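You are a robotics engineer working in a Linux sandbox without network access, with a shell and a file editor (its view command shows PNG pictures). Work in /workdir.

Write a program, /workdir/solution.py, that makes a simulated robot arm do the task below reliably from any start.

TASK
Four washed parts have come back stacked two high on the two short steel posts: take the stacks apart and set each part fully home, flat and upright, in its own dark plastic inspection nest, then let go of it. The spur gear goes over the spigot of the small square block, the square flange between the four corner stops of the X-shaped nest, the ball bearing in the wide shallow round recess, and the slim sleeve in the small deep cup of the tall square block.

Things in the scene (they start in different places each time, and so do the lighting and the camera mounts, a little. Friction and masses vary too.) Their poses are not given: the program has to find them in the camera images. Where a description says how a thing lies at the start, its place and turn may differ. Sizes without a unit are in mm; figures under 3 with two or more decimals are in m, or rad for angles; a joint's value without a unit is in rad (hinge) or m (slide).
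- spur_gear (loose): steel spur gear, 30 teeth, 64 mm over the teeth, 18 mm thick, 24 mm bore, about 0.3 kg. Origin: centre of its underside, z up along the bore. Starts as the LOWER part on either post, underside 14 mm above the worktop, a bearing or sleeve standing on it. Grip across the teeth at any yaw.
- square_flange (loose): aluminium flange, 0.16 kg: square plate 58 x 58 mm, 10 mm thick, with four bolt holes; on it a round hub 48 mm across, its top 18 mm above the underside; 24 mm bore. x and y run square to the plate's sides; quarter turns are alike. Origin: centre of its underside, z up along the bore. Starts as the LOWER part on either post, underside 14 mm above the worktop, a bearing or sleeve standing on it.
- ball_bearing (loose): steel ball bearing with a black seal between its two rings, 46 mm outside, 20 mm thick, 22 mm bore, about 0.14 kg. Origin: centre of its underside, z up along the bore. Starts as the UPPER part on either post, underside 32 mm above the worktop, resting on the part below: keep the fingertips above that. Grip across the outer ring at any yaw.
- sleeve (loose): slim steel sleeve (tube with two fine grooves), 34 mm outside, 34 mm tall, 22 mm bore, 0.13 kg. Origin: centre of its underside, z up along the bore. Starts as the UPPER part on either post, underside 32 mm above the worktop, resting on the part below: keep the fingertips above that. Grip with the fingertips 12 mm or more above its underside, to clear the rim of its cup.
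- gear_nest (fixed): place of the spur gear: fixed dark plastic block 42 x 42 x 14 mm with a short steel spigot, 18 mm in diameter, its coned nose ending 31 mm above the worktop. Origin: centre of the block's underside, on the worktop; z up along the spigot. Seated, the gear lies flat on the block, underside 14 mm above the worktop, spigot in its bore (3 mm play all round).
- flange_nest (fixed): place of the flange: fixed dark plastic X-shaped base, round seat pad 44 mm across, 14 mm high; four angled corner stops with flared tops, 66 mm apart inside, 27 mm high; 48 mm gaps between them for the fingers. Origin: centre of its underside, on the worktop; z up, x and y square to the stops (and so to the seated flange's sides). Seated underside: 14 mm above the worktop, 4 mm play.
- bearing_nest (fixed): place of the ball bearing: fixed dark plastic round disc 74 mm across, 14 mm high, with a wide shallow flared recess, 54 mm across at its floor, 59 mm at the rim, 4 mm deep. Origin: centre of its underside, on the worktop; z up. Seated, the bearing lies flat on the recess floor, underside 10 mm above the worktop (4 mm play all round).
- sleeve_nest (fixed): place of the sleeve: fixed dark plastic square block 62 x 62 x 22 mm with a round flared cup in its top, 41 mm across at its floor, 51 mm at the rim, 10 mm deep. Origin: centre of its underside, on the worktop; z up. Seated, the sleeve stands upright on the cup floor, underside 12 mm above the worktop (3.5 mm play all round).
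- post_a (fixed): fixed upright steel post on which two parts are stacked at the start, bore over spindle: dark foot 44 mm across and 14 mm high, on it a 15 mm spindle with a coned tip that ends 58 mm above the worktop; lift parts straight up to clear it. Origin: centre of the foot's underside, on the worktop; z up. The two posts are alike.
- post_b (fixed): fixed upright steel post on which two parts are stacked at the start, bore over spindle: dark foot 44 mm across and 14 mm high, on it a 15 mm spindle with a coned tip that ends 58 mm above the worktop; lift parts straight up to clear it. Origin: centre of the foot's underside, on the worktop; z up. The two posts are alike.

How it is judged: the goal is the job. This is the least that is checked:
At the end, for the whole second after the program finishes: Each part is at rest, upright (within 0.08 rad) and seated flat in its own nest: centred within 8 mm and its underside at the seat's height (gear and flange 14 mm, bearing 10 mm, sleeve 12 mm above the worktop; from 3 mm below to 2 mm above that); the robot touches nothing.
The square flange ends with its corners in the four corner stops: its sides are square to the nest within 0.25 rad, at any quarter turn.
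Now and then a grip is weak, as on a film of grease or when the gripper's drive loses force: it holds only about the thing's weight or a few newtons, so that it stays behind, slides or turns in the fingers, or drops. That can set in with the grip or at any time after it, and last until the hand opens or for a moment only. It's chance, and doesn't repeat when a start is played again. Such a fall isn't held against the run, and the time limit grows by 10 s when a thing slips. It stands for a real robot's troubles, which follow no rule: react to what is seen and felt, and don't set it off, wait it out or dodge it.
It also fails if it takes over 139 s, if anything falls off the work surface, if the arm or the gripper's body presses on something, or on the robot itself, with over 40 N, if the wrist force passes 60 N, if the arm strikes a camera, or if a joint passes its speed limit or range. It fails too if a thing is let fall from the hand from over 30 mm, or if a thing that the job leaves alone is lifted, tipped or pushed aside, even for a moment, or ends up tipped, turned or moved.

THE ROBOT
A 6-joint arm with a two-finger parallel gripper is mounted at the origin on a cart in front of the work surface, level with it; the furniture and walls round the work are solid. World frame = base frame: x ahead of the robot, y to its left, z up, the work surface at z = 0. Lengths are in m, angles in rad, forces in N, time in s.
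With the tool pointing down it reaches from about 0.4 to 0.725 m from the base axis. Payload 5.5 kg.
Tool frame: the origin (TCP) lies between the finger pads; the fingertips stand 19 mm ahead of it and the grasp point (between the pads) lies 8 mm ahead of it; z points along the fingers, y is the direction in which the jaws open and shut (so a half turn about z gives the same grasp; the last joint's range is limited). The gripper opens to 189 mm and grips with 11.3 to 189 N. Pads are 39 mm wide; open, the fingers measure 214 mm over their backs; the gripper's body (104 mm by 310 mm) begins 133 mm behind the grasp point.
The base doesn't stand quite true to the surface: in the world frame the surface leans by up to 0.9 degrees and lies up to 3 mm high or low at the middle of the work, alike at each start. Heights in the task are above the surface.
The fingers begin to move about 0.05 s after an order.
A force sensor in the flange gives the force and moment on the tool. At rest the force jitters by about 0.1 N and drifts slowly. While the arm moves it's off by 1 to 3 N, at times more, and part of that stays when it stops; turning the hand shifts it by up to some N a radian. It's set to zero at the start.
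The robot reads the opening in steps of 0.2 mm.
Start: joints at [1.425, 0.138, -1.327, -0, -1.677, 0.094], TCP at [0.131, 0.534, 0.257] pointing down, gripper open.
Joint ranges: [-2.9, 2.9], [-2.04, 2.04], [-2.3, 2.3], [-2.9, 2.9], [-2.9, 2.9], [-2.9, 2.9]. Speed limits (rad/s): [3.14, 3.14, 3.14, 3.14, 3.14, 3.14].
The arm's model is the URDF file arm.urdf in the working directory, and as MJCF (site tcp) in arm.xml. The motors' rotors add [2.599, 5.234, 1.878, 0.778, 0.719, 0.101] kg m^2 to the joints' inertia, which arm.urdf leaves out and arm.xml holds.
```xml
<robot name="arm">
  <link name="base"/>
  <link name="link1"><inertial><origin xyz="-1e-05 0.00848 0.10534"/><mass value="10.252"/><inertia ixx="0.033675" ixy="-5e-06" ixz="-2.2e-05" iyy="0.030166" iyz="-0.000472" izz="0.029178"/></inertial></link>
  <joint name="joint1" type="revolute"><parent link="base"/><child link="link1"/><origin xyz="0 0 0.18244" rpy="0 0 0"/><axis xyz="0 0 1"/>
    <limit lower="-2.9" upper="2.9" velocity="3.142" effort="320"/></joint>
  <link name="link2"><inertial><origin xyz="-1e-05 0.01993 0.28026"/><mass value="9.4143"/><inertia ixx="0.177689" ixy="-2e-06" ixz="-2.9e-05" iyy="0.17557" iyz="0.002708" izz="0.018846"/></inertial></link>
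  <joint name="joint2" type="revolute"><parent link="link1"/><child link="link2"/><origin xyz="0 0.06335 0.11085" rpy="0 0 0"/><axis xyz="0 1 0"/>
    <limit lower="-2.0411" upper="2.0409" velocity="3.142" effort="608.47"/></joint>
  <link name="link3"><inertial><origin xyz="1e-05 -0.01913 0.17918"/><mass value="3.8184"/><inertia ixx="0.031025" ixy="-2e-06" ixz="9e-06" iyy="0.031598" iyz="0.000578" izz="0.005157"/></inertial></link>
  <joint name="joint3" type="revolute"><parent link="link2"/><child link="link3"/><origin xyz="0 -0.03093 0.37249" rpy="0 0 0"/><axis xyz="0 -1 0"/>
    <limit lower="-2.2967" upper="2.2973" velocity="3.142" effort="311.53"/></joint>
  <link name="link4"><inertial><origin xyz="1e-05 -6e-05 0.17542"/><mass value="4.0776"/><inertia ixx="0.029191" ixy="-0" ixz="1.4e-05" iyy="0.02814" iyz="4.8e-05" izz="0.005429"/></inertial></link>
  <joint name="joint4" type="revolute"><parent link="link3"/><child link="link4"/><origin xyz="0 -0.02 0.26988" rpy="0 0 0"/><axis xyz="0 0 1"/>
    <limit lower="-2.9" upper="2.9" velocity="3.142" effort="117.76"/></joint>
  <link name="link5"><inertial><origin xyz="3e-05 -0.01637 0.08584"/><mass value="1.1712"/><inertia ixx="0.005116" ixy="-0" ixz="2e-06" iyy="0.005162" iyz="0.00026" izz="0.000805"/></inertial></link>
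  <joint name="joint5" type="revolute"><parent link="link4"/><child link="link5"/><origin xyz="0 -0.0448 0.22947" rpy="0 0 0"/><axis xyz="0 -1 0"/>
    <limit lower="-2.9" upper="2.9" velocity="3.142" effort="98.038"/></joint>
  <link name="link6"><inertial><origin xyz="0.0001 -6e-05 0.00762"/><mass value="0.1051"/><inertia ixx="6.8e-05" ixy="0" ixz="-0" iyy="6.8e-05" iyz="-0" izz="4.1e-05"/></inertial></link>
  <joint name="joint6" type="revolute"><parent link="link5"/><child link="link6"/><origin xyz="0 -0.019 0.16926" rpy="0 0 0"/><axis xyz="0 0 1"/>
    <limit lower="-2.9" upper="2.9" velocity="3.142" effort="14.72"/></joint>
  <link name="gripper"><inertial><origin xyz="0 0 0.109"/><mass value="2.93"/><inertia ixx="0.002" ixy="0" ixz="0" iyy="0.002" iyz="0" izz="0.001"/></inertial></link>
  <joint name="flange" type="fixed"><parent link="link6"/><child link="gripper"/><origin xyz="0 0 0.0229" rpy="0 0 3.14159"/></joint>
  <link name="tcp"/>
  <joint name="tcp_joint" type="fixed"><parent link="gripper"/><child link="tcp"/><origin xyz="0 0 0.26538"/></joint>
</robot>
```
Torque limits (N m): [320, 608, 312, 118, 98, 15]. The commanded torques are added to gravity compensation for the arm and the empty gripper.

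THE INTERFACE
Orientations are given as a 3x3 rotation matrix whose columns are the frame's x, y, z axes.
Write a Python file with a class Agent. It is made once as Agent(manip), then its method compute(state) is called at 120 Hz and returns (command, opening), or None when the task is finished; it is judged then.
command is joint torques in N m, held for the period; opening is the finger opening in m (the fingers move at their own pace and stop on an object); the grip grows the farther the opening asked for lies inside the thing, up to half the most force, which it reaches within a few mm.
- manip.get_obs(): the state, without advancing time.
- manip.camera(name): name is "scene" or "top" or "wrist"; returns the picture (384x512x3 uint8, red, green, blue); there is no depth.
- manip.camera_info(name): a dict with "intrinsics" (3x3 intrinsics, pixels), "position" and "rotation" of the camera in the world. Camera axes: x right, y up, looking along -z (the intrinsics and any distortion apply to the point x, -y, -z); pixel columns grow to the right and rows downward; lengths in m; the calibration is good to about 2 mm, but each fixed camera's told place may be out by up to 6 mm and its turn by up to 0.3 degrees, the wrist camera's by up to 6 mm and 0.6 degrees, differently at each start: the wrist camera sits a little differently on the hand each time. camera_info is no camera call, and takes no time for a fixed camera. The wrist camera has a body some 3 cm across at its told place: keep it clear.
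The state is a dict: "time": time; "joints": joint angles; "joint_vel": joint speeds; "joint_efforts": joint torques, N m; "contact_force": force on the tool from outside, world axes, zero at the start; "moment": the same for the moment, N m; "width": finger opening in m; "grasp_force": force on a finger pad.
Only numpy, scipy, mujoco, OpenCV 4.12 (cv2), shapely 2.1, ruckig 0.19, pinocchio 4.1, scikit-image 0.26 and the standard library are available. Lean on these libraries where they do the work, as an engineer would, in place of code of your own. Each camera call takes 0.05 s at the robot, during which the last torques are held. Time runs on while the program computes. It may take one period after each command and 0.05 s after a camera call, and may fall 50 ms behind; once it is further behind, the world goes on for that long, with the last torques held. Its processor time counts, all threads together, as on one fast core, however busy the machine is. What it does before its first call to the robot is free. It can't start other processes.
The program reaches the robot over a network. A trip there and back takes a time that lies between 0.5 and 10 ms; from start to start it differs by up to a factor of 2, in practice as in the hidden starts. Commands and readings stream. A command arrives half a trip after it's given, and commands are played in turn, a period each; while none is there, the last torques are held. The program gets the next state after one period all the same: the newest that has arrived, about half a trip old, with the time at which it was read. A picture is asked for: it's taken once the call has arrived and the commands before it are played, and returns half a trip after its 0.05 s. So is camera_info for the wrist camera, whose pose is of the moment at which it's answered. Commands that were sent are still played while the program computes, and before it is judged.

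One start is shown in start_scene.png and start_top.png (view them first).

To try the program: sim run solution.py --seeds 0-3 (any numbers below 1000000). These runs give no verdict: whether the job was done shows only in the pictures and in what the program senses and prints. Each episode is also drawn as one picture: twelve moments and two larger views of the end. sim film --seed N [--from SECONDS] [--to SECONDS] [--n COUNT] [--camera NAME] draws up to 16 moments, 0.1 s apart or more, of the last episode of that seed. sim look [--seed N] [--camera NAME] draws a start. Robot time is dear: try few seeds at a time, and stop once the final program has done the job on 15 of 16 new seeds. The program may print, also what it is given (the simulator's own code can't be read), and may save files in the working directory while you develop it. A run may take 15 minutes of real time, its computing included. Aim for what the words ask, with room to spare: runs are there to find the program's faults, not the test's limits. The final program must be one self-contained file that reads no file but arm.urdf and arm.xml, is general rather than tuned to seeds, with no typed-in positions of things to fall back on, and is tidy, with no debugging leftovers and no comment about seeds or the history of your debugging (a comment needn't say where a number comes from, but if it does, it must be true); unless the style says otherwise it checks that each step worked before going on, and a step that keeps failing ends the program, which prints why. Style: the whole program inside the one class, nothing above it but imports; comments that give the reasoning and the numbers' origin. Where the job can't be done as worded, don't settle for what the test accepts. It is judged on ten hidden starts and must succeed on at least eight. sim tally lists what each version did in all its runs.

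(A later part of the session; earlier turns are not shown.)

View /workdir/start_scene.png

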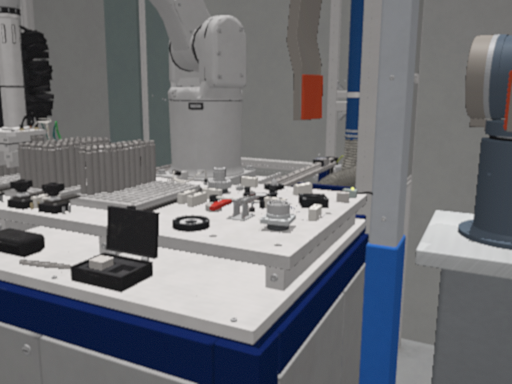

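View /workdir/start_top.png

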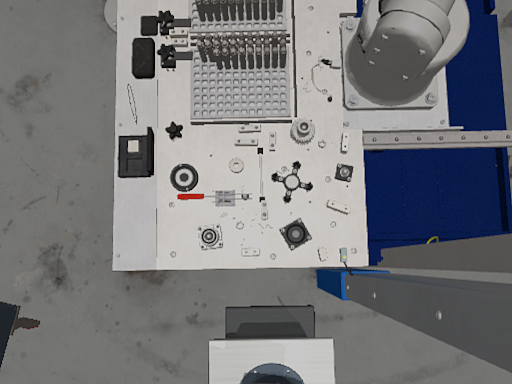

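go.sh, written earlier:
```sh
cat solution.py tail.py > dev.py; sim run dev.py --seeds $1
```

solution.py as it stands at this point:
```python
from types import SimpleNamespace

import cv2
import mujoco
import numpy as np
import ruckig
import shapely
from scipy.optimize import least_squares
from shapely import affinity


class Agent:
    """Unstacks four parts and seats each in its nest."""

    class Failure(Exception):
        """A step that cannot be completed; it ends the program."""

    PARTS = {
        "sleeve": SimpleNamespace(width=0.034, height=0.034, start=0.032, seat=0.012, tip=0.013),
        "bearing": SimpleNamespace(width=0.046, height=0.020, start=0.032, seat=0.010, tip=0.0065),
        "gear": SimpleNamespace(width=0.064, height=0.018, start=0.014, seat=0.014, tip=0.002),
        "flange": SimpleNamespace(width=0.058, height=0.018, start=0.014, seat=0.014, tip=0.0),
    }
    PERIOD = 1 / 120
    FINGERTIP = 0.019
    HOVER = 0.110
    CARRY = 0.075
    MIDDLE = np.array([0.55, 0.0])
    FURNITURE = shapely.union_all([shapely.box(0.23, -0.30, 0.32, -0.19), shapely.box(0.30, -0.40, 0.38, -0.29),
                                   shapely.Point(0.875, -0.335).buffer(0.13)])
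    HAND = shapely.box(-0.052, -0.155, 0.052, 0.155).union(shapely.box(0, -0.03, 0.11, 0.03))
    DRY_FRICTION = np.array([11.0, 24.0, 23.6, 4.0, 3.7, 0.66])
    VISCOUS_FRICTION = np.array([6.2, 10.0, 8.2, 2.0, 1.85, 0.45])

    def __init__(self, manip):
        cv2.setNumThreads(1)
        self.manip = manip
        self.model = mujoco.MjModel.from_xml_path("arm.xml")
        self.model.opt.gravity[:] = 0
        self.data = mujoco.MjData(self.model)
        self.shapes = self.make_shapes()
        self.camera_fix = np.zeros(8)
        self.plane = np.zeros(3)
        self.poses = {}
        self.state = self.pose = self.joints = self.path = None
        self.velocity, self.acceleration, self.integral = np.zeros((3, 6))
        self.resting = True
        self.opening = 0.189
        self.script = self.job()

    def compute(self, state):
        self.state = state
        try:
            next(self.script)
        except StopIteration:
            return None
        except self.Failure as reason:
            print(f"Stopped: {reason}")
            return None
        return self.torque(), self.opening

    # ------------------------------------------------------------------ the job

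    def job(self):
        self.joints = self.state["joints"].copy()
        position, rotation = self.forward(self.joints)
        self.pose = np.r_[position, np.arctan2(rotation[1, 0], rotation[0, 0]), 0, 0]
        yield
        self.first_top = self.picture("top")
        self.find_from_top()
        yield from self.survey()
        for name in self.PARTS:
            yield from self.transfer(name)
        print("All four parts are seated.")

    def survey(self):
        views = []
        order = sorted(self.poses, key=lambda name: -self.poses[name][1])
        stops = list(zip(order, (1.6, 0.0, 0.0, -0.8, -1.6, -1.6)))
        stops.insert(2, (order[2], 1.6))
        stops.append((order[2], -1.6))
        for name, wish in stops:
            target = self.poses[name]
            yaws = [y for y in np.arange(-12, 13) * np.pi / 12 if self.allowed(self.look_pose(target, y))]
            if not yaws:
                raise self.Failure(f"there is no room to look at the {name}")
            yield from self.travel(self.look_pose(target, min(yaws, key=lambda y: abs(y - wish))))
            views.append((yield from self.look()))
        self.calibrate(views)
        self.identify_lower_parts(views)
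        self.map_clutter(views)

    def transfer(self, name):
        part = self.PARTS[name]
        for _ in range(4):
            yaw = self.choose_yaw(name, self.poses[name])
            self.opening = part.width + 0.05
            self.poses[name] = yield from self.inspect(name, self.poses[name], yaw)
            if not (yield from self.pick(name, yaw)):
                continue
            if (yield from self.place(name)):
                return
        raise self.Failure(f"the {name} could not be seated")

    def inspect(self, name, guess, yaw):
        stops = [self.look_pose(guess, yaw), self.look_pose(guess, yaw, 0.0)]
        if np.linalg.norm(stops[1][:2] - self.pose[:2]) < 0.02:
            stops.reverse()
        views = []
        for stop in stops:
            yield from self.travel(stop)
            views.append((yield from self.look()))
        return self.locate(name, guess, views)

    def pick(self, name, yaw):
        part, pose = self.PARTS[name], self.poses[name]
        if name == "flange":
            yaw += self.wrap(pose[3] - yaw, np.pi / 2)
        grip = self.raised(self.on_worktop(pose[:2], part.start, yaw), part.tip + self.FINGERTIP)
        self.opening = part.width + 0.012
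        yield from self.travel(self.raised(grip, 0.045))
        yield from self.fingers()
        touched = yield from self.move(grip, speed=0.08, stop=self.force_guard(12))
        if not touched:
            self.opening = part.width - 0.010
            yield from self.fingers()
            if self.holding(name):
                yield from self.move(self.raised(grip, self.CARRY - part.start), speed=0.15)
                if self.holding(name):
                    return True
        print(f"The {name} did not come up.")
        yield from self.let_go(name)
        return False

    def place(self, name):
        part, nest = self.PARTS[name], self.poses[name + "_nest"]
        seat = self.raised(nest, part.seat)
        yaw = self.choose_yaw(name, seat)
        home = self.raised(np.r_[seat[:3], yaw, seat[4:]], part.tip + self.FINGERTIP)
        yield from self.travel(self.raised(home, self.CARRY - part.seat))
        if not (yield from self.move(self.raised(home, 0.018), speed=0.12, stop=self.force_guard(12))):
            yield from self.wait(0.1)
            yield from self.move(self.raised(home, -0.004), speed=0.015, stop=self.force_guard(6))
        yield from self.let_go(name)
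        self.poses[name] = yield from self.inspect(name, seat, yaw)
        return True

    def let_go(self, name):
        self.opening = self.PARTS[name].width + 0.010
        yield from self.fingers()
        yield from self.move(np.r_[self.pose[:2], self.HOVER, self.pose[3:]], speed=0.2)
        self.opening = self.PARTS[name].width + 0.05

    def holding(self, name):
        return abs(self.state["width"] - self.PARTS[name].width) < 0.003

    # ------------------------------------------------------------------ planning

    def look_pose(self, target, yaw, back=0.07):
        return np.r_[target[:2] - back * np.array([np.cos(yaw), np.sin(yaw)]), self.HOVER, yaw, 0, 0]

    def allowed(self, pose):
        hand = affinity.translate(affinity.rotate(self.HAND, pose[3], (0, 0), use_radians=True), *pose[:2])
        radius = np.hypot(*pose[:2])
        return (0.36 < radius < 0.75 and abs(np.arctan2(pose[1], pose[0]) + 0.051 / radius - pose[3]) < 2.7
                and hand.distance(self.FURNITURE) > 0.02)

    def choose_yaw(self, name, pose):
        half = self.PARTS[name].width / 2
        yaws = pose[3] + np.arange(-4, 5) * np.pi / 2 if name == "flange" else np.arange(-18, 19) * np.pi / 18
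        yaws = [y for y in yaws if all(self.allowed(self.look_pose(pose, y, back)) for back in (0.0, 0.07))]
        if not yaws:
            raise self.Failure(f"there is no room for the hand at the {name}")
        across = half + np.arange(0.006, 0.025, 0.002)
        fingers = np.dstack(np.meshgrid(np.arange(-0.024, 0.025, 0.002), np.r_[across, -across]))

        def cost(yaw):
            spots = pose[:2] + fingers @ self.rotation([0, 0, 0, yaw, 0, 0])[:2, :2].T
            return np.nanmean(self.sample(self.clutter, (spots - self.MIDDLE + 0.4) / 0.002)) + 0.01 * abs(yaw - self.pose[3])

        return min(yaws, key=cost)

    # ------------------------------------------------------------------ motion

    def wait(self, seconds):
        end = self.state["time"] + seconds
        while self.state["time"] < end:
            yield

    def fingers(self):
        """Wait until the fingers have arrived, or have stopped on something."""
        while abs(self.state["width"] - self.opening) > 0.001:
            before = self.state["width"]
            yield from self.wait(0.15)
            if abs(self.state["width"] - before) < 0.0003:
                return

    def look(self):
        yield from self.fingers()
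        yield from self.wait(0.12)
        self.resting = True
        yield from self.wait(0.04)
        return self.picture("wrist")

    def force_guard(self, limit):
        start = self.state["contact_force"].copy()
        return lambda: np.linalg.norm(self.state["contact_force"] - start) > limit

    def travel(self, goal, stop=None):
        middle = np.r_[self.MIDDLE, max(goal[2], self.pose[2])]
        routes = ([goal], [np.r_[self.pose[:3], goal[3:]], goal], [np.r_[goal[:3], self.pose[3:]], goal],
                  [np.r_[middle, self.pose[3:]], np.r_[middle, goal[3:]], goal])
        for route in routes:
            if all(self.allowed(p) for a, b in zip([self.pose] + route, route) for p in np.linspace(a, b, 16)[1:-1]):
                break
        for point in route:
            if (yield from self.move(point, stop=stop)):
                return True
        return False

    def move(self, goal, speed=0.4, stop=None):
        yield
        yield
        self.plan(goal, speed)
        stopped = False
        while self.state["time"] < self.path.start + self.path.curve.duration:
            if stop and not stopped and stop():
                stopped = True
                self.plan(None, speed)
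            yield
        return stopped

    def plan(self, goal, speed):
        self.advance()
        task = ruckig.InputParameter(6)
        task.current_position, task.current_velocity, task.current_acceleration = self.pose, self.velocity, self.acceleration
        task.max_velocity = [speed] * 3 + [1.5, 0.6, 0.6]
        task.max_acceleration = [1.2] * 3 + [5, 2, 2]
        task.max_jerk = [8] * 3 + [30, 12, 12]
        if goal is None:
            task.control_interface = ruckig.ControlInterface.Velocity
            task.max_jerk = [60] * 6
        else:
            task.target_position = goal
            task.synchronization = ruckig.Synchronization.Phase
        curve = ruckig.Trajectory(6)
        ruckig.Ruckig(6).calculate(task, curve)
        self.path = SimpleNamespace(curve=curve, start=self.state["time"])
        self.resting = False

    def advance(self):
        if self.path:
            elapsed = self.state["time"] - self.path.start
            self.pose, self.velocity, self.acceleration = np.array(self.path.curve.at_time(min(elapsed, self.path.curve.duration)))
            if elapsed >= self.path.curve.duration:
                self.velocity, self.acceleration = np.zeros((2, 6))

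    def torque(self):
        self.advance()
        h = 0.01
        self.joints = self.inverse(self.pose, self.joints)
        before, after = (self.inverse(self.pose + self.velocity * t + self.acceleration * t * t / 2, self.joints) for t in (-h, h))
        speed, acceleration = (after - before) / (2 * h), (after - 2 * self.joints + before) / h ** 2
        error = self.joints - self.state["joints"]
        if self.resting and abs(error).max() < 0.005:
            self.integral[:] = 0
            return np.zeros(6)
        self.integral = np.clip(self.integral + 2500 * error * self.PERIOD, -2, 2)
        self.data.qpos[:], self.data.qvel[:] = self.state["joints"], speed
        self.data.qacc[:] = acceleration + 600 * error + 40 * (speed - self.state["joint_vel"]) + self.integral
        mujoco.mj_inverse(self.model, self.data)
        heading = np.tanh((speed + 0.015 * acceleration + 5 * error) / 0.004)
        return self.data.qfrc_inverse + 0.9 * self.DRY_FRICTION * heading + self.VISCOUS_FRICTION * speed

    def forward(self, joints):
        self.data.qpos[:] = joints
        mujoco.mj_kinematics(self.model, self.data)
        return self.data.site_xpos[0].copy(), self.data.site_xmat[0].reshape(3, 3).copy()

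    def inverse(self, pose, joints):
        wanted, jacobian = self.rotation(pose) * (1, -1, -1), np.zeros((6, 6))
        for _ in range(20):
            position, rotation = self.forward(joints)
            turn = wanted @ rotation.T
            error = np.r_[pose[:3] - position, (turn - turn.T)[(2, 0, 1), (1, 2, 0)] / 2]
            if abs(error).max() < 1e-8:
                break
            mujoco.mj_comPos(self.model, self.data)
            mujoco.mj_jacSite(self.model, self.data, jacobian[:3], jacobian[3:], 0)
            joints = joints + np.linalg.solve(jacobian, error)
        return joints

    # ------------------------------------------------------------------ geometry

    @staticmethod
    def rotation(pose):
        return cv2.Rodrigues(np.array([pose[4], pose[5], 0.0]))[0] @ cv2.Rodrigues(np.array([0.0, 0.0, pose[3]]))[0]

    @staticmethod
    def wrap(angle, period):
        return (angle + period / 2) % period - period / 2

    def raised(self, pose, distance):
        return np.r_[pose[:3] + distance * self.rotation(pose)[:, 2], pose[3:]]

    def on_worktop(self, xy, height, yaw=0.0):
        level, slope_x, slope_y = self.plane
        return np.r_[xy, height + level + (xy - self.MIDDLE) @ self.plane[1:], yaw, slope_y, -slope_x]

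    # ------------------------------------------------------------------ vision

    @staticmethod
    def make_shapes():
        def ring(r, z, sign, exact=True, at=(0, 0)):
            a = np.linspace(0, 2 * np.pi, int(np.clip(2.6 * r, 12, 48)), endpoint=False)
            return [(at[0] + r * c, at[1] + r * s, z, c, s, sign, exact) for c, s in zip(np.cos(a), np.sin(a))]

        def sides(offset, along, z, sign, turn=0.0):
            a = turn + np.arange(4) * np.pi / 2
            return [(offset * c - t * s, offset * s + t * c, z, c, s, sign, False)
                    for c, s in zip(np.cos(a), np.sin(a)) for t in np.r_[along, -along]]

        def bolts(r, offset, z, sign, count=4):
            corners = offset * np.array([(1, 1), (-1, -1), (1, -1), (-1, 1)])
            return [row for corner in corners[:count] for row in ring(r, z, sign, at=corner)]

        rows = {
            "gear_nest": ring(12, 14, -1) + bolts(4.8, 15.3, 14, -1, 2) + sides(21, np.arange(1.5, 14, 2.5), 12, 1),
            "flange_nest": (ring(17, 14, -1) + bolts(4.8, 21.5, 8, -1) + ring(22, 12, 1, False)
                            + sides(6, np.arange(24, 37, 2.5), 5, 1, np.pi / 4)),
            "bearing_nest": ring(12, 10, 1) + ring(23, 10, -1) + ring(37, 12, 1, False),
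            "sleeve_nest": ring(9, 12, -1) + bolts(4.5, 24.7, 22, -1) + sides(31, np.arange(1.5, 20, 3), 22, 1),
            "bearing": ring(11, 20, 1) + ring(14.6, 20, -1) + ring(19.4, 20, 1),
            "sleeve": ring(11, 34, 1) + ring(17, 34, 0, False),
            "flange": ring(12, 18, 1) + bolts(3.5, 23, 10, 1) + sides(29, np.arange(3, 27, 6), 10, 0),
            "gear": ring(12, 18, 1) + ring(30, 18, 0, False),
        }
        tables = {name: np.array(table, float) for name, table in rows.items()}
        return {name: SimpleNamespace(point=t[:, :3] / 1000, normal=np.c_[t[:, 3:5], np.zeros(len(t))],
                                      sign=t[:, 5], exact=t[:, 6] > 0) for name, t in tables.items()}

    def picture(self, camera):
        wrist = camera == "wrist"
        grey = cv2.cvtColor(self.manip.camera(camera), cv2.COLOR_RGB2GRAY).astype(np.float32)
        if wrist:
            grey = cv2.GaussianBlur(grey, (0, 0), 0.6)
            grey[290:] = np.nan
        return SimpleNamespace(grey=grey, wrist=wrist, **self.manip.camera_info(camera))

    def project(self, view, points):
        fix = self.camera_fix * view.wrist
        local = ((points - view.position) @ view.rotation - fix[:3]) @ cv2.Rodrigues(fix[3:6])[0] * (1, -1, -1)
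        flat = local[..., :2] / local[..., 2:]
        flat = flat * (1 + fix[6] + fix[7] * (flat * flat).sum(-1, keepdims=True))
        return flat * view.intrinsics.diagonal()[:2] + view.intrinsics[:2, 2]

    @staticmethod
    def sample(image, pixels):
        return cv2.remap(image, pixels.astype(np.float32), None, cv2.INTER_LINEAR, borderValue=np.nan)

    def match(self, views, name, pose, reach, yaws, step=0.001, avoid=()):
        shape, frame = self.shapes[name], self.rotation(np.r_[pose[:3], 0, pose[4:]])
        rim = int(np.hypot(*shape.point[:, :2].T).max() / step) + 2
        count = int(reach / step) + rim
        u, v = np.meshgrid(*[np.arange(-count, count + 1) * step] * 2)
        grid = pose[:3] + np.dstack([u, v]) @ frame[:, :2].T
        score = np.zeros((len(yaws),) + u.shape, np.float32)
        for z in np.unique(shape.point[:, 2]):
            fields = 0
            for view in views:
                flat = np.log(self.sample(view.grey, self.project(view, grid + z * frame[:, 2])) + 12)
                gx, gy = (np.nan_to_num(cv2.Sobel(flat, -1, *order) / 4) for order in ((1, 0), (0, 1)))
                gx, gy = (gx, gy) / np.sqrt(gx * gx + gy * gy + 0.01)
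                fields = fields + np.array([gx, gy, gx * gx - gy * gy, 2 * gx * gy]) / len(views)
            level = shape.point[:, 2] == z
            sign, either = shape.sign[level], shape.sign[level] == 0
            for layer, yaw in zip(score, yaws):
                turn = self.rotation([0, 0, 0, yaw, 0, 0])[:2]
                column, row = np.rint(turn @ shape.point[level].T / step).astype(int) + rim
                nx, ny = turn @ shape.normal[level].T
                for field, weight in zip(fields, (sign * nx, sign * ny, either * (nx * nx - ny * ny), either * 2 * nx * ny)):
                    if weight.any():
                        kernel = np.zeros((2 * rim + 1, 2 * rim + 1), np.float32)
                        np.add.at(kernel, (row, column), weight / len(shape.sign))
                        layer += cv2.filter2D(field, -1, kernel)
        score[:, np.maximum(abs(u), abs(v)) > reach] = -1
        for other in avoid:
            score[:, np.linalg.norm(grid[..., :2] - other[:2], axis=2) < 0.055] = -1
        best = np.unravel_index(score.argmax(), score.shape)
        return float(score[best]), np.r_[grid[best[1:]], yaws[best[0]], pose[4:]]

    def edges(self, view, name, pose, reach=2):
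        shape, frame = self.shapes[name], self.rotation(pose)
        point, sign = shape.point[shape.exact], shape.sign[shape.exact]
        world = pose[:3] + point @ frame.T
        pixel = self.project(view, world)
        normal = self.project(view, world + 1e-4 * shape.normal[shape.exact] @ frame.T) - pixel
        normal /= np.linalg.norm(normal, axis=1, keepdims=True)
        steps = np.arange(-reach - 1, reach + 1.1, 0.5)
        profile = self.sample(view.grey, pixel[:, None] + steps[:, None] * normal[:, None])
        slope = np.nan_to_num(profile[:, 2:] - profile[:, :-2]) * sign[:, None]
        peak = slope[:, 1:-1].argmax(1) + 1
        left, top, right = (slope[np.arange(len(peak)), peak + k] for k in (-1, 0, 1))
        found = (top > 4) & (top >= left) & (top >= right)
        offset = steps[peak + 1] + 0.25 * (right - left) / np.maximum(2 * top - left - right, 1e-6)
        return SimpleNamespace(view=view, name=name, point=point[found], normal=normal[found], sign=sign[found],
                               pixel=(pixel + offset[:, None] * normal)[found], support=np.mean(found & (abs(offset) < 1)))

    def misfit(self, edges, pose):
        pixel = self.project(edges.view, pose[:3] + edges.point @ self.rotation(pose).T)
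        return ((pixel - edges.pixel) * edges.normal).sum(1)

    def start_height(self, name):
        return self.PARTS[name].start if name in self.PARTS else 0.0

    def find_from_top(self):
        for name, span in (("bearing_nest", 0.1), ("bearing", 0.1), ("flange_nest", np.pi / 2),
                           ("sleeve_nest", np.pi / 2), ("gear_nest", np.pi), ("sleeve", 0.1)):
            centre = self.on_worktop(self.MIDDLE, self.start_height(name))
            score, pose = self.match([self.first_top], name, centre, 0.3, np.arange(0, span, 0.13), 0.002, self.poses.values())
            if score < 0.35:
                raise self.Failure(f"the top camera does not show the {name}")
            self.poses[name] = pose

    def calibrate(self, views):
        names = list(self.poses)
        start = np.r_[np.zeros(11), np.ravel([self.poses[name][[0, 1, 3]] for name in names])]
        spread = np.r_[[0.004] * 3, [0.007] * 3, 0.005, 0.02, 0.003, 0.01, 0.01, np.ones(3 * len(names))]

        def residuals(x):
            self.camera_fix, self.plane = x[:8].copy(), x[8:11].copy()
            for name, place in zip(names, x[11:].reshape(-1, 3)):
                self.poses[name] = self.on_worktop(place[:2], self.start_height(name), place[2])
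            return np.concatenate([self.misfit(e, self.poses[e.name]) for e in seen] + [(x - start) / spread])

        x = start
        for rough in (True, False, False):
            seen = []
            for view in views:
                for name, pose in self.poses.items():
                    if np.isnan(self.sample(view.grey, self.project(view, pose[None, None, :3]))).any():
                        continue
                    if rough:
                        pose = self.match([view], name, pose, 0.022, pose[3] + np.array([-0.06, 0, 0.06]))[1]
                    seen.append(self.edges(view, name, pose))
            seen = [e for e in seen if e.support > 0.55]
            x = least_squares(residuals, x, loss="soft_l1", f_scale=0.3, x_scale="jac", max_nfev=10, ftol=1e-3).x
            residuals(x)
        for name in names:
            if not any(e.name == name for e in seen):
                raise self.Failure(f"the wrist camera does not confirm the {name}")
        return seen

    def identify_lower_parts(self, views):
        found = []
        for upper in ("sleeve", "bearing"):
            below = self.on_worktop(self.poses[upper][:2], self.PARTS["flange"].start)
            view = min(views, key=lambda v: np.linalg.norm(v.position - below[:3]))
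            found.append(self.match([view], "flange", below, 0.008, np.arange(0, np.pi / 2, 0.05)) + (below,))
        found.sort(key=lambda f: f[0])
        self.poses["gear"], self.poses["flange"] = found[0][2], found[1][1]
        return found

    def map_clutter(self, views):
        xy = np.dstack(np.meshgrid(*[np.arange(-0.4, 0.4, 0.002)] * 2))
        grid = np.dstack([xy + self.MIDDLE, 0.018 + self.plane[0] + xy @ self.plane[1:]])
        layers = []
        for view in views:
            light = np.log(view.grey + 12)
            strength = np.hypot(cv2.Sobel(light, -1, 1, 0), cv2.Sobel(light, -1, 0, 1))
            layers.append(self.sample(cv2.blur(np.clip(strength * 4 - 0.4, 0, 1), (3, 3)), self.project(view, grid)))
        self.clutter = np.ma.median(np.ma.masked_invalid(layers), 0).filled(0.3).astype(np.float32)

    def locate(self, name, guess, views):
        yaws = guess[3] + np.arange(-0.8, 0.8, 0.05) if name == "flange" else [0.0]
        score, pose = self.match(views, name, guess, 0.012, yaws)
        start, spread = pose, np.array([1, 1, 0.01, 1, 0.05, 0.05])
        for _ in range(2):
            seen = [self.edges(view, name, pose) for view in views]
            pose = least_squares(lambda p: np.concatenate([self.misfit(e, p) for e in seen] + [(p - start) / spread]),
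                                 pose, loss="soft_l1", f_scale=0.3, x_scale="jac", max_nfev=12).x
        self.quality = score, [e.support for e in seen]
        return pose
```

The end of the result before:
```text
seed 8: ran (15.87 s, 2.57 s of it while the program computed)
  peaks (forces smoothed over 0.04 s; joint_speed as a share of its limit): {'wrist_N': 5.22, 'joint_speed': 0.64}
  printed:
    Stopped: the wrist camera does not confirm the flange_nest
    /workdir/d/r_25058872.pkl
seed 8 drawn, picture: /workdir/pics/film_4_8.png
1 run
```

```bash
cd /workdir; cat > lib.py <<'E'
import numpy as np,cv2,pickle,glob,sys,os,time
from solution import Agent
np.set_printoptions(precision=2,suppress=True,linewidth=220)
def load(f=None):
    f=f or max(glob.glob('d/r_*'),key=os.path.getmtime);A=Agent(None);A.__dict__.update(pickle.load(open(f,'rb')));A.L=np.array(A.L)
    for v in A.V:v.grey=v.grey.astype(np.float32)
    A.first_top=A.V[0]
    return A
def draw(A,v,poses,k=1.5):
    im=cv2.cvtColor(cv2.resize(np.nan_to_num(v.grey).astype(np.uint8),None,fx=k,fy=k,interpolation=cv2.INTER_CUBIC),cv2.COLOR_GRAY2BGR)
    for n,p in poses.items():
        for u in A.project(v,p[:3]+A.shapes[n].point@A.rotation(p).T):cv2.circle(im,tuple(np.rint((u+.5)*k-.5).astype(int).tolist()),int(k>2),(0,0,255),-1)
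    return im
def tile(c,n,f='m.png'):
    c=c+[0*c[0]]*(-len(c)%n);cv2.imwrite(f,np.vstack([np.hstack(c[k:k+n]) for k in range(0,len(c),n)]))
def crop(A,v,n,p,k=3,s=300):
    u=A.project(v,p[:3]+[0,0,.018]);return cv2.getRectSubPix(draw(A,v,{n:p},k),(s,s),tuple((np.rint(u*k)+.5).tolist()))
E
python3 -c "
from lib import *
A=load();print(A.camera_fix*1e3,A.plane*1e3)
tile([draw(A,v,A.poses,1.2) for v in A.V],3)
for v in A.V[1:]:print({n:round(float(A.edges(v,n,p).support),2) for n,p in A.poses.items()})
for r in A.L[::25]:print('%.2f'%r[0],(r[1:4]-r[7:10])*1e3,r[16:22]*1e3,r[22:28])
"
```

View /workdir/m.png

```text
[ 1.06  0.74 -1.7   3.21  1.26  6.53  1.01  0.99] [  0.77   3.5  -10.2 ]
{'bearing_nest': 0.0, 'bearing': 0.0, 'flange_nest': 0.16, 'sleeve_nest': 0.63, 'gear_nest': 0.0, 'sleeve': 0.0}
{'bearing_nest': 0.0, 'bearing': 0.0, 'flange_nest': 0.2, 'sleeve_nest': 1.0, 'gear_nest': 0.0, 'sleeve': 0.5}
{'bearing_nest': 1.0, 'bearing': 0.5, 'flange_nest': 0.0, 'sleeve_nest': 0.52, 'gear_nest': 0.98, 'sleeve': 0.64}
{'bearing_nest': 1.0, 'bearing': 0.96, 'flange_nest': 0.12, 'sleeve_nest': 0.59, 'gear_nest': 1.0, 'sleeve': 0.89}
{'bearing_nest': 0.0, 'bearing': 0.56, 'flange_nest': 0.02, 'sleeve_nest': 0.62, 'gear_nest': 0.93, 'sleeve': 1.0}
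{'bearing_nest': 1.0, 'bearing': 0.99, 'flange_nest': 0.0, 'sleeve_nest': 0.0, 'gear_nest': 0.91, 'sleeve': 1.0}
{'bearing_nest': 1.0, 'bearing': 1.0, 'flange_nest': 0.0, 'sleeve_nest': 0.0, 'gear_nest': 0.87, 'sleeve': 1.0}
{'bearing_nest': 0.58, 'bearing': 0.0, 'flange_nest': 0.0, 'sleeve_nest': 0.32, 'gear_nest': 0.98, 'sleeve': 1.0}
0.00 [0. 0. 0.] [ 0.09 -1.17 -1.3  -0.11  1.05  0.08] [0. 0. 0. 0. 0. 0.]
1.77 [ 0.29 -0.06 -0.21] [-0.41 -0.3  -0.77 -0.16  0.67 -0.9 ] [-26.43 -40.22 -34.76  -2.31   3.82  -1.17]
1.98 [ 0.02  0.04 -0.1 ] [ 0.12  0.14 -0.08 -0.15  0.18  0.02] [-26.91 -25.54 -32.3   -1.78   4.05  -1.44]
2.19 [-0.01 -0.04 -0.06] [ 0.08  0.05 -0.09 -0.11  0.01  0.17] [-19.97 -13.3  -25.24  -0.8    4.3   -1.32]
2.40 [ 0.03 -0.   -0.03] [ 0.05  0.27  0.19 -0.1  -0.1   0.06] [-18.56  36.72 -21.49  -0.83   4.37  -1.28]
2.61 [0.47 0.32 0.62] [ 0.08  0.59  1.84 -0.11 -0.68  0.05] [-16.47  37.77  29.64  -1.04   4.11  -1.18]
2.82 [0.3  0.01 0.22] [-0.17  0.46  0.95 -0.04 -0.32  0.01] [ 0.08 13.31 25.06  0.58  2.77 -0.57]
3.02 [ 0.17 -0.14 -0.03] [-0.29  0.33  0.3  -0.08  0.03 -0.33] [-5.83 17.17 22.19 -0.45  2.77 -0.53]
3.23 [ 0.28 -0.15 -0.05] [-0.36  0.43  0.38 -0.1   0.2  -0.5 ] [0. 0. 0. 0. 0. 0.]
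3.49 [-0.05 -0.06 -0.16] [ 0.02 -0.78 -1.23 -0.1   1.    1.62] [ 11.27 -36.28 -28.94  -0.37   3.94   1.46]
3.70 [-0.06  0.08 -0.11] [ 0.26 -0.18 -0.44 -0.1   0.36  0.26] [ 11.1  -33.25 -28.99  -0.47   3.51   1.61]
3.91 [-0.02 -0.01 -0.06] [ 0.09  0.04 -0.1  -0.1   0.08 -0.76] [ 11.31 -28.15 -27.2   -0.51   3.56   1.35]
4.12 [-0.42 -0.19  0.01] [ 0.06  0.11  0.11 -0.1  -1.1  -0.15] [ 11.3  -27.4  -27.27  -0.53  -4.48   1.36]
4.33 [-0.22 -0.12 -0.  ] [ 0.05  0.14  0.11 -0.1  -0.63 -0.06] [ 11.19 -27.3  -27.09  -0.58  -3.93   1.36]
4.53 [-0.04 -0.05 -0.01] [ 0.04  0.15  0.08 -0.11 -0.17 -0.06] [ 11.24 -27.14 -26.85  -0.67  -3.99   1.36]
4.74 [-0.01 -0.04 -0.02] [ 0.06  0.18  0.09 -0.11 -0.09 -0.74] [ 10.16 -13.32 -22.49  -0.89  -3.16   0.49]
4.95 [-0.08  0.02  0.02] [ 0.27  0.03  0.04 -0.11 -0.21  0.33] [  7.15 -16.89 -21.53  -0.78  -2.88   0.46]
5.16 [-0.2  -0.01 -0.01] [ 0.32 -0.16 -0.15 -0.11 -0.33  0.74] [0. 0. 0. 0. 0. 0.]
5.42 [0.69 0.02 0.4 ] [-0.53  0.1   0.86 -0.14  0.48 -1.69] [-20.29  32.88  27.42  -1.7    4.54  -1.73]
5.62 [0.2  0.02 0.15] [ 0.02 -0.06  0.24 -0.12  0.11 -0.15] [-17.03  32.39  28.51  -1.28   4.16  -1.88]
5.83 [ 0.04 -0.03  0.  ] [ 0.02  0.14  0.11 -0.1  -0.    0.8 ] [-12.97  28.    27.75  -0.91   3.75  -1.51]
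6.04 [ 0.02 -0.05 -0.03] [-0.    0.2   0.11 -0.1  -0.03  0.13] [-12.78  28.49  28.36  -0.95   3.69  -1.5 ]
6.25 [ 0.08 -0.02 -0.03] [ 0.04  0.15  0.09 -0.1   0.11  0.03] [-12.43  29.09  28.84  -0.99  -2.44  -1.47]
6.46 [-0.43 -0.01  0.02] [ 0.06  0.16  0.2  -0.1  -1.13  0.05] [-12.36  29.78  29.41  -1.02  -3.96  -1.45]
6.67 [-0.13 -0.04 -0.05] [-0.02  0.17  0.08 -0.08 -0.32  0.72] [-6.98 15.4  22.23 -0.45 -4.33 -0.48]
6.88 [-0.08 -0.08 -0.06] [-0.07  0.17  0.07 -0.09 -0.17 -0.39] [-8.55 20.35 21.65 -0.92 -2.96 -0.45]
7.08 [-0.05 -0.16 -0.04] [-0.2   0.29  0.24 -0.11 -0.24 -0.81] [0. 0. 0. 0. 0. 0.]
7.35 [-0.32  0.22 -0.12] [ 0.41 -0.8  -1.2  -0.09  0.32  1.66] [ 13.68 -30.95 -26.27  -0.1    3.42   1.5 ]
7.56 [ 0.1  -0.01 -0.09] [ 0.06 -0.25 -0.49 -0.1   0.7   0.25] [ 12.67 -28.92 -26.26  -0.35   3.66   1.66]
7.77 [-0.01 -0.02 -0.04] [ 0.04 -0.04 -0.15 -0.1   0.13 -0.66] [ 11.93 -26.38 -25.45  -0.49   3.76   1.4 ]
7.97 [ 0.01 -0.03 -0.01] [ 0.03  0.03 -0.   -0.1   0.02 -0.2 ] [ 11.77 -25.86 -25.35  -0.59   3.76   1.4 ]
8.18 [ 0.01 -0.04 -0.  ] [ 0.02  0.05  0.03 -0.1  -0.01 -0.1 ] [ 11.72 -25.47 -25.39  -0.64   3.73   1.4 ]
8.39 [ 0.09 -0.04 -0.01] [ 0.01  0.08  0.04 -0.11  0.16 -0.67] [  9.26 -20.69 -23.05  -0.98   3.9    0.59]
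8.60 [ 0.28 -0.01 -0.02] [ 0.05  0.01 -0.04 -0.11  0.65  0.05] [  9.49 -20.96 -22.56  -0.94   3.64   0.37]
8.81 [ 0.2   0.08 -0.03] [ 0.23 -0.2  -0.28 -0.1   0.67  0.76] [ 4.96 -8.5  -9.9  -0.67  3.62  0.51]
9.07 [-0.12 -0.08 -0.21] [-0.05 -0.59 -1.04 -0.1   0.75  1.33] [-10.89 -32.81 -27.58  -0.65   3.12   1.24]
9.28 [ 0.39 -0.14 -0.16] [-0.24 -0.09 -0.43 -0.1   1.34  0.39] [-11.37 -34.72 -29.58  -0.7    2.94   1.63]
9.48 [-0.8  -0.09 -0.01] [-0.01  0.12  0.08 -0.1  -1.8  -0.94] [-11.39 -25.85 -26.57  -0.73  -4.24   1.21]
9.69 [-0.36 -0.06 -0.01] [ 0.    0.13  0.08 -0.1  -0.85 -0.95] [-10.7  -14.02 -21.7   -0.76  -3.16   0.41]
9.90 [-0.32 -0.18  0.01] [-0.29 -0.15 -0.11 -0.1  -0.61  0.57] [-5.22 -0.78 -2.32 -0.87 -2.84  0.09]
10.16 [-0.31 -0.18  0.02] [-0.29 -0.17 -0.12 -0.1  -0.58  0.63] [-4.21 -5.31 -3.56 -0.59 -2.49  0.43]
10.37 [ 0.61 -0.12  0.31] [-0.22  0.17  0.77 -0.11  0.48  1.17] [-13.2   50.36  35.72  -1.01   5.24   1.36]
10.57 [ 0.18 -0.01  0.13] [ 0.07  0.04  0.29 -0.11  0.03 -0.11] [-11.77  42.39  38.06  -0.94  -3.13   1.45]
10.78 [-0.35  0.01 -0.03] [ 0.1   0.34  0.34 -0.1  -1.05 -0.91] [-10.19  24.18  30.85  -0.74  -5.08   0.99]
10.99 [-0.04 -0.02 -0.14] [ 0.05  0.45  0.29 -0.1  -0.25 -0.58] [-9.62  7.21 18.85 -0.73 -4.58  0.41]
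11.20 [ 0.02 -0.19 -0.11] [-0.23  0.42  0.31 -0.1  -0.11  0.57] [-5.32 16.61 10.52 -1.04 -0.88  0.41]
11.46 [-0.02 -0.21 -0.1 ] [-0.25  0.28  0.15 -0.1  -0.07  0.55] [-11.18 -28.09 -24.96  -0.77   2.9   -0.19]
11.67 [ 0.02 -0.09 -0.06] [-0.07 -0.74 -1.09 -0.12  1.02 -0.89] [-15.4  -53.13 -38.39  -1.12   3.34  -0.77]
11.88 [ 0.01 -0.04 -0.12] [ 0.01  0.05 -0.2  -0.1   0.28 -0.16] [-10.85 -21.7  -26.95  -0.55   4.04  -0.71]
12.08 [-0.03 -0.08 -0.02] [-0.09  0.04  0.   -0.09 -0.04 -0.07] [ -8.11  -8.23 -18.28  -0.38   4.53  -0.6 ]
12.29 [-0.02 -0.18  0.03] [-0.25 -0.21 -0.18 -0.1   0.15 -0.27] [-5.07 -9.22 -7.82 -0.92  1.13 -0.28]
12.55 [0.27 0.15 0.03] [ 0.38  0.39  0.49 -0.06  0.1   0.88] [20.42 28.24 26.09  0.62 -0.7   0.87]
12.76 [-0.29  0.04  0.17] [ 0.12  0.35  0.73 -0.06 -1.38  0.25] [22.81 32.1  28.13  0.61 -3.82  1.04]
12.97 [-0.03 -0.14  0.06] [-0.13  0.1   0.22 -0.13 -0.32 -0.04] [ 6.76 25.24 25.41 -1.39 -4.18  0.73]
13.18 [ 0.01  0.05 -0.03] [ 0.19  0.15  0.1  -0.14 -0.04  0.12] [ 3.02 17.73 20.77 -1.68 -4.12  0.53]
13.38 [-0.02  0.15 -0.03] [ 0.33  0.3   0.28 -0.09 -0.25  0.35] [ 6.42 12.37  9.63 -0.46 -1.56  0.32]
```

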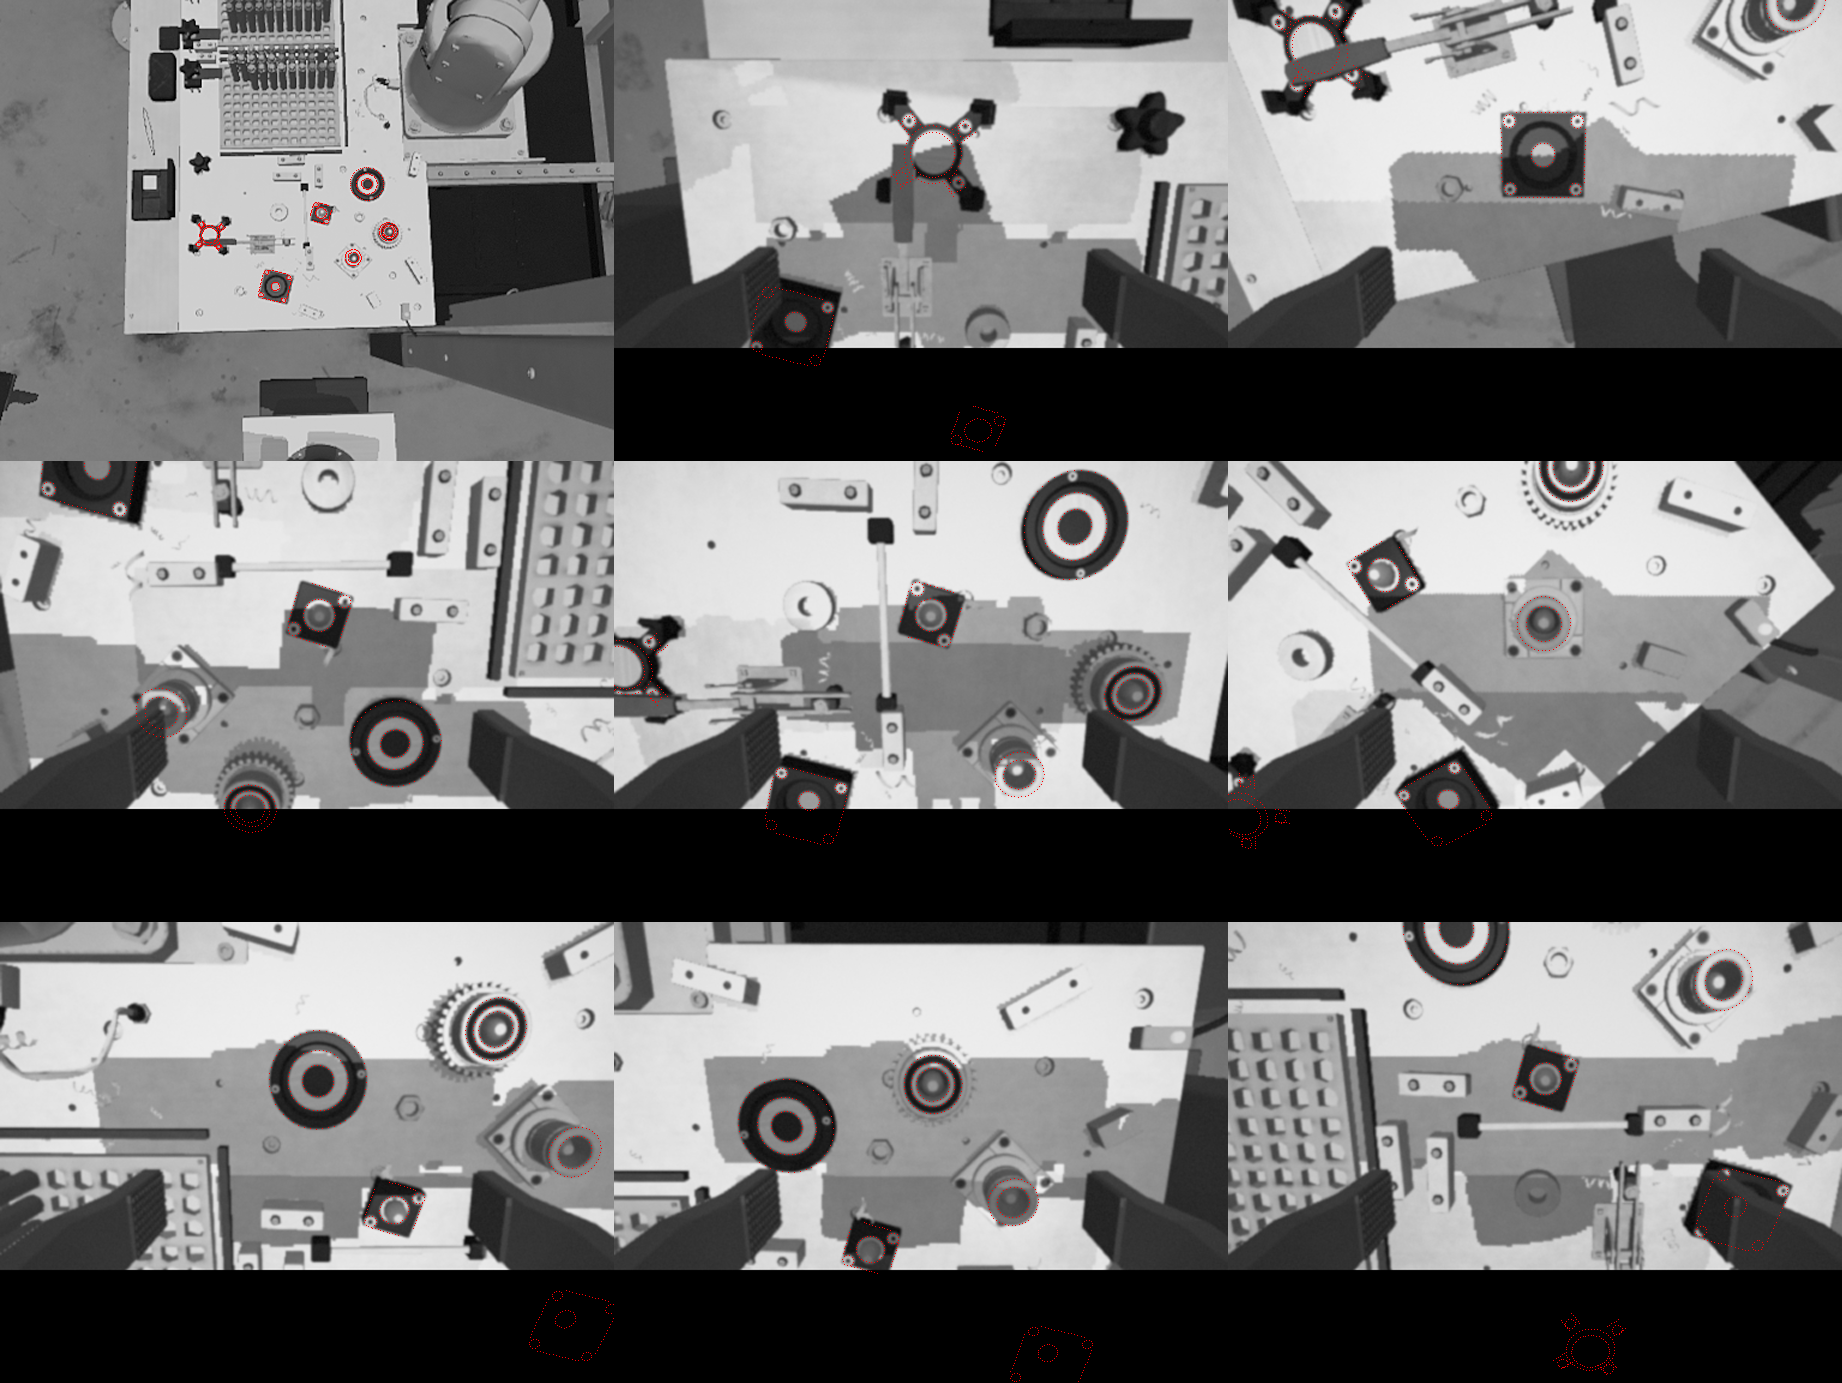

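```bash
cd /workdir; python3 - <<'E'
s=open('solution.py').read()
s=s.replace('''pose[3] + np.array([-0.06, 0, 0.06]))[1]
''','''pose[3] + np.linspace(-0.15, 0.15, 5))[1]
                        pose = self.fit(name, pose, [view], 0.003, 0.005)
''').replace("e.support > 0.55","e.support > 0.5")
a=s.index("        start, spread = pose, np.array([1, 1, 0.01")
s=s[:a]+'''        return self.fit(name, pose, views, 0.01, 0.05)

    def fit(self, name, start, views, height_spread, tilt_spread):
        pose, spread = start, np.array([0.02, 0.02, height_spread, 0.3, tilt_spread, tilt_spread])
        for _ in range(2):
            seen = [self.edges(view, name, pose) for view in views]
            pose = least_squares(lambda p: np.concatenate([self.misfit(e, p) for e in seen] + [(p - start) / spread]),
                                 pose, loss="soft_l1", f_scale=0.3, x_scale="jac", max_nfev=10, ftol=1e-3).x
        return pose
'''
open('solution.py','w').write(s)
E
sh go.sh 8
```

```text
seed 8: stopped at 51.46 s: the force at the wrist passed 60 N (51.46 s, 4.06 s of it while the program computed)
  peaks (forces smoothed over 0.04 s; joint_speed as a share of its limit): {'wrist_N': 64.01, 'joint_speed': 0.65}
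  printed:
    13.5 cal [ 0.9  0.8 -1.8  2.9  0.8  6.1  0.3  2. ] [  0.9   2.8 -11. ] {'bearing_nest': 5, 'bearing': 4, 'flange_nest': 2, 'sleeve_nest': 4, 'gear_nest': 6, 'sleeve': 6}
    17.8 loc sleeve (array([-0.5,  0.8,  0. , 93.6, 27.1, 16.8]), [100, 93])
    22.9 letgo sleeve [-0.2  0.8 -0.4] w 32.8 g 94
    25.2 loc sleeve (array([    0.5,     0.3,    -0.6, -1310.5,     5.2,    34.4]), [100, 100])
    27.5 loc bearing (array([  -0. ,   -0.3,    0. , -677.3,  -22.5,    0.6]), [100, 100])
    32.9 letgo bearing [ 0.1  0.9 -0.4] w 44.9 g 95
    35.2 loc bearing (array([  -0.7,    0.8,   -0.4, -233.5,  -25.8,   23.4]), [99, 100])
    37.1 loc gear (array([-0.9, -0.2,  1. ,  7.4,  9.6, 65.9]), [94, 81])
    42.8 letgo gear [-0.   0.7 -0.8] w 62.2 g 36
    45.2 loc gear (array([    2.9,    -2.7,     0.8, -2791.8,    15. ,    -0.3]), [35, 42])
    47.3 loc flange (array([ 0.8, -1.4,  1.5,  0.7, 13.9, 17.7]), [100, 95])
seed 8 drawn, picture: /workdir/pics/film_5_8.png
1 run
```

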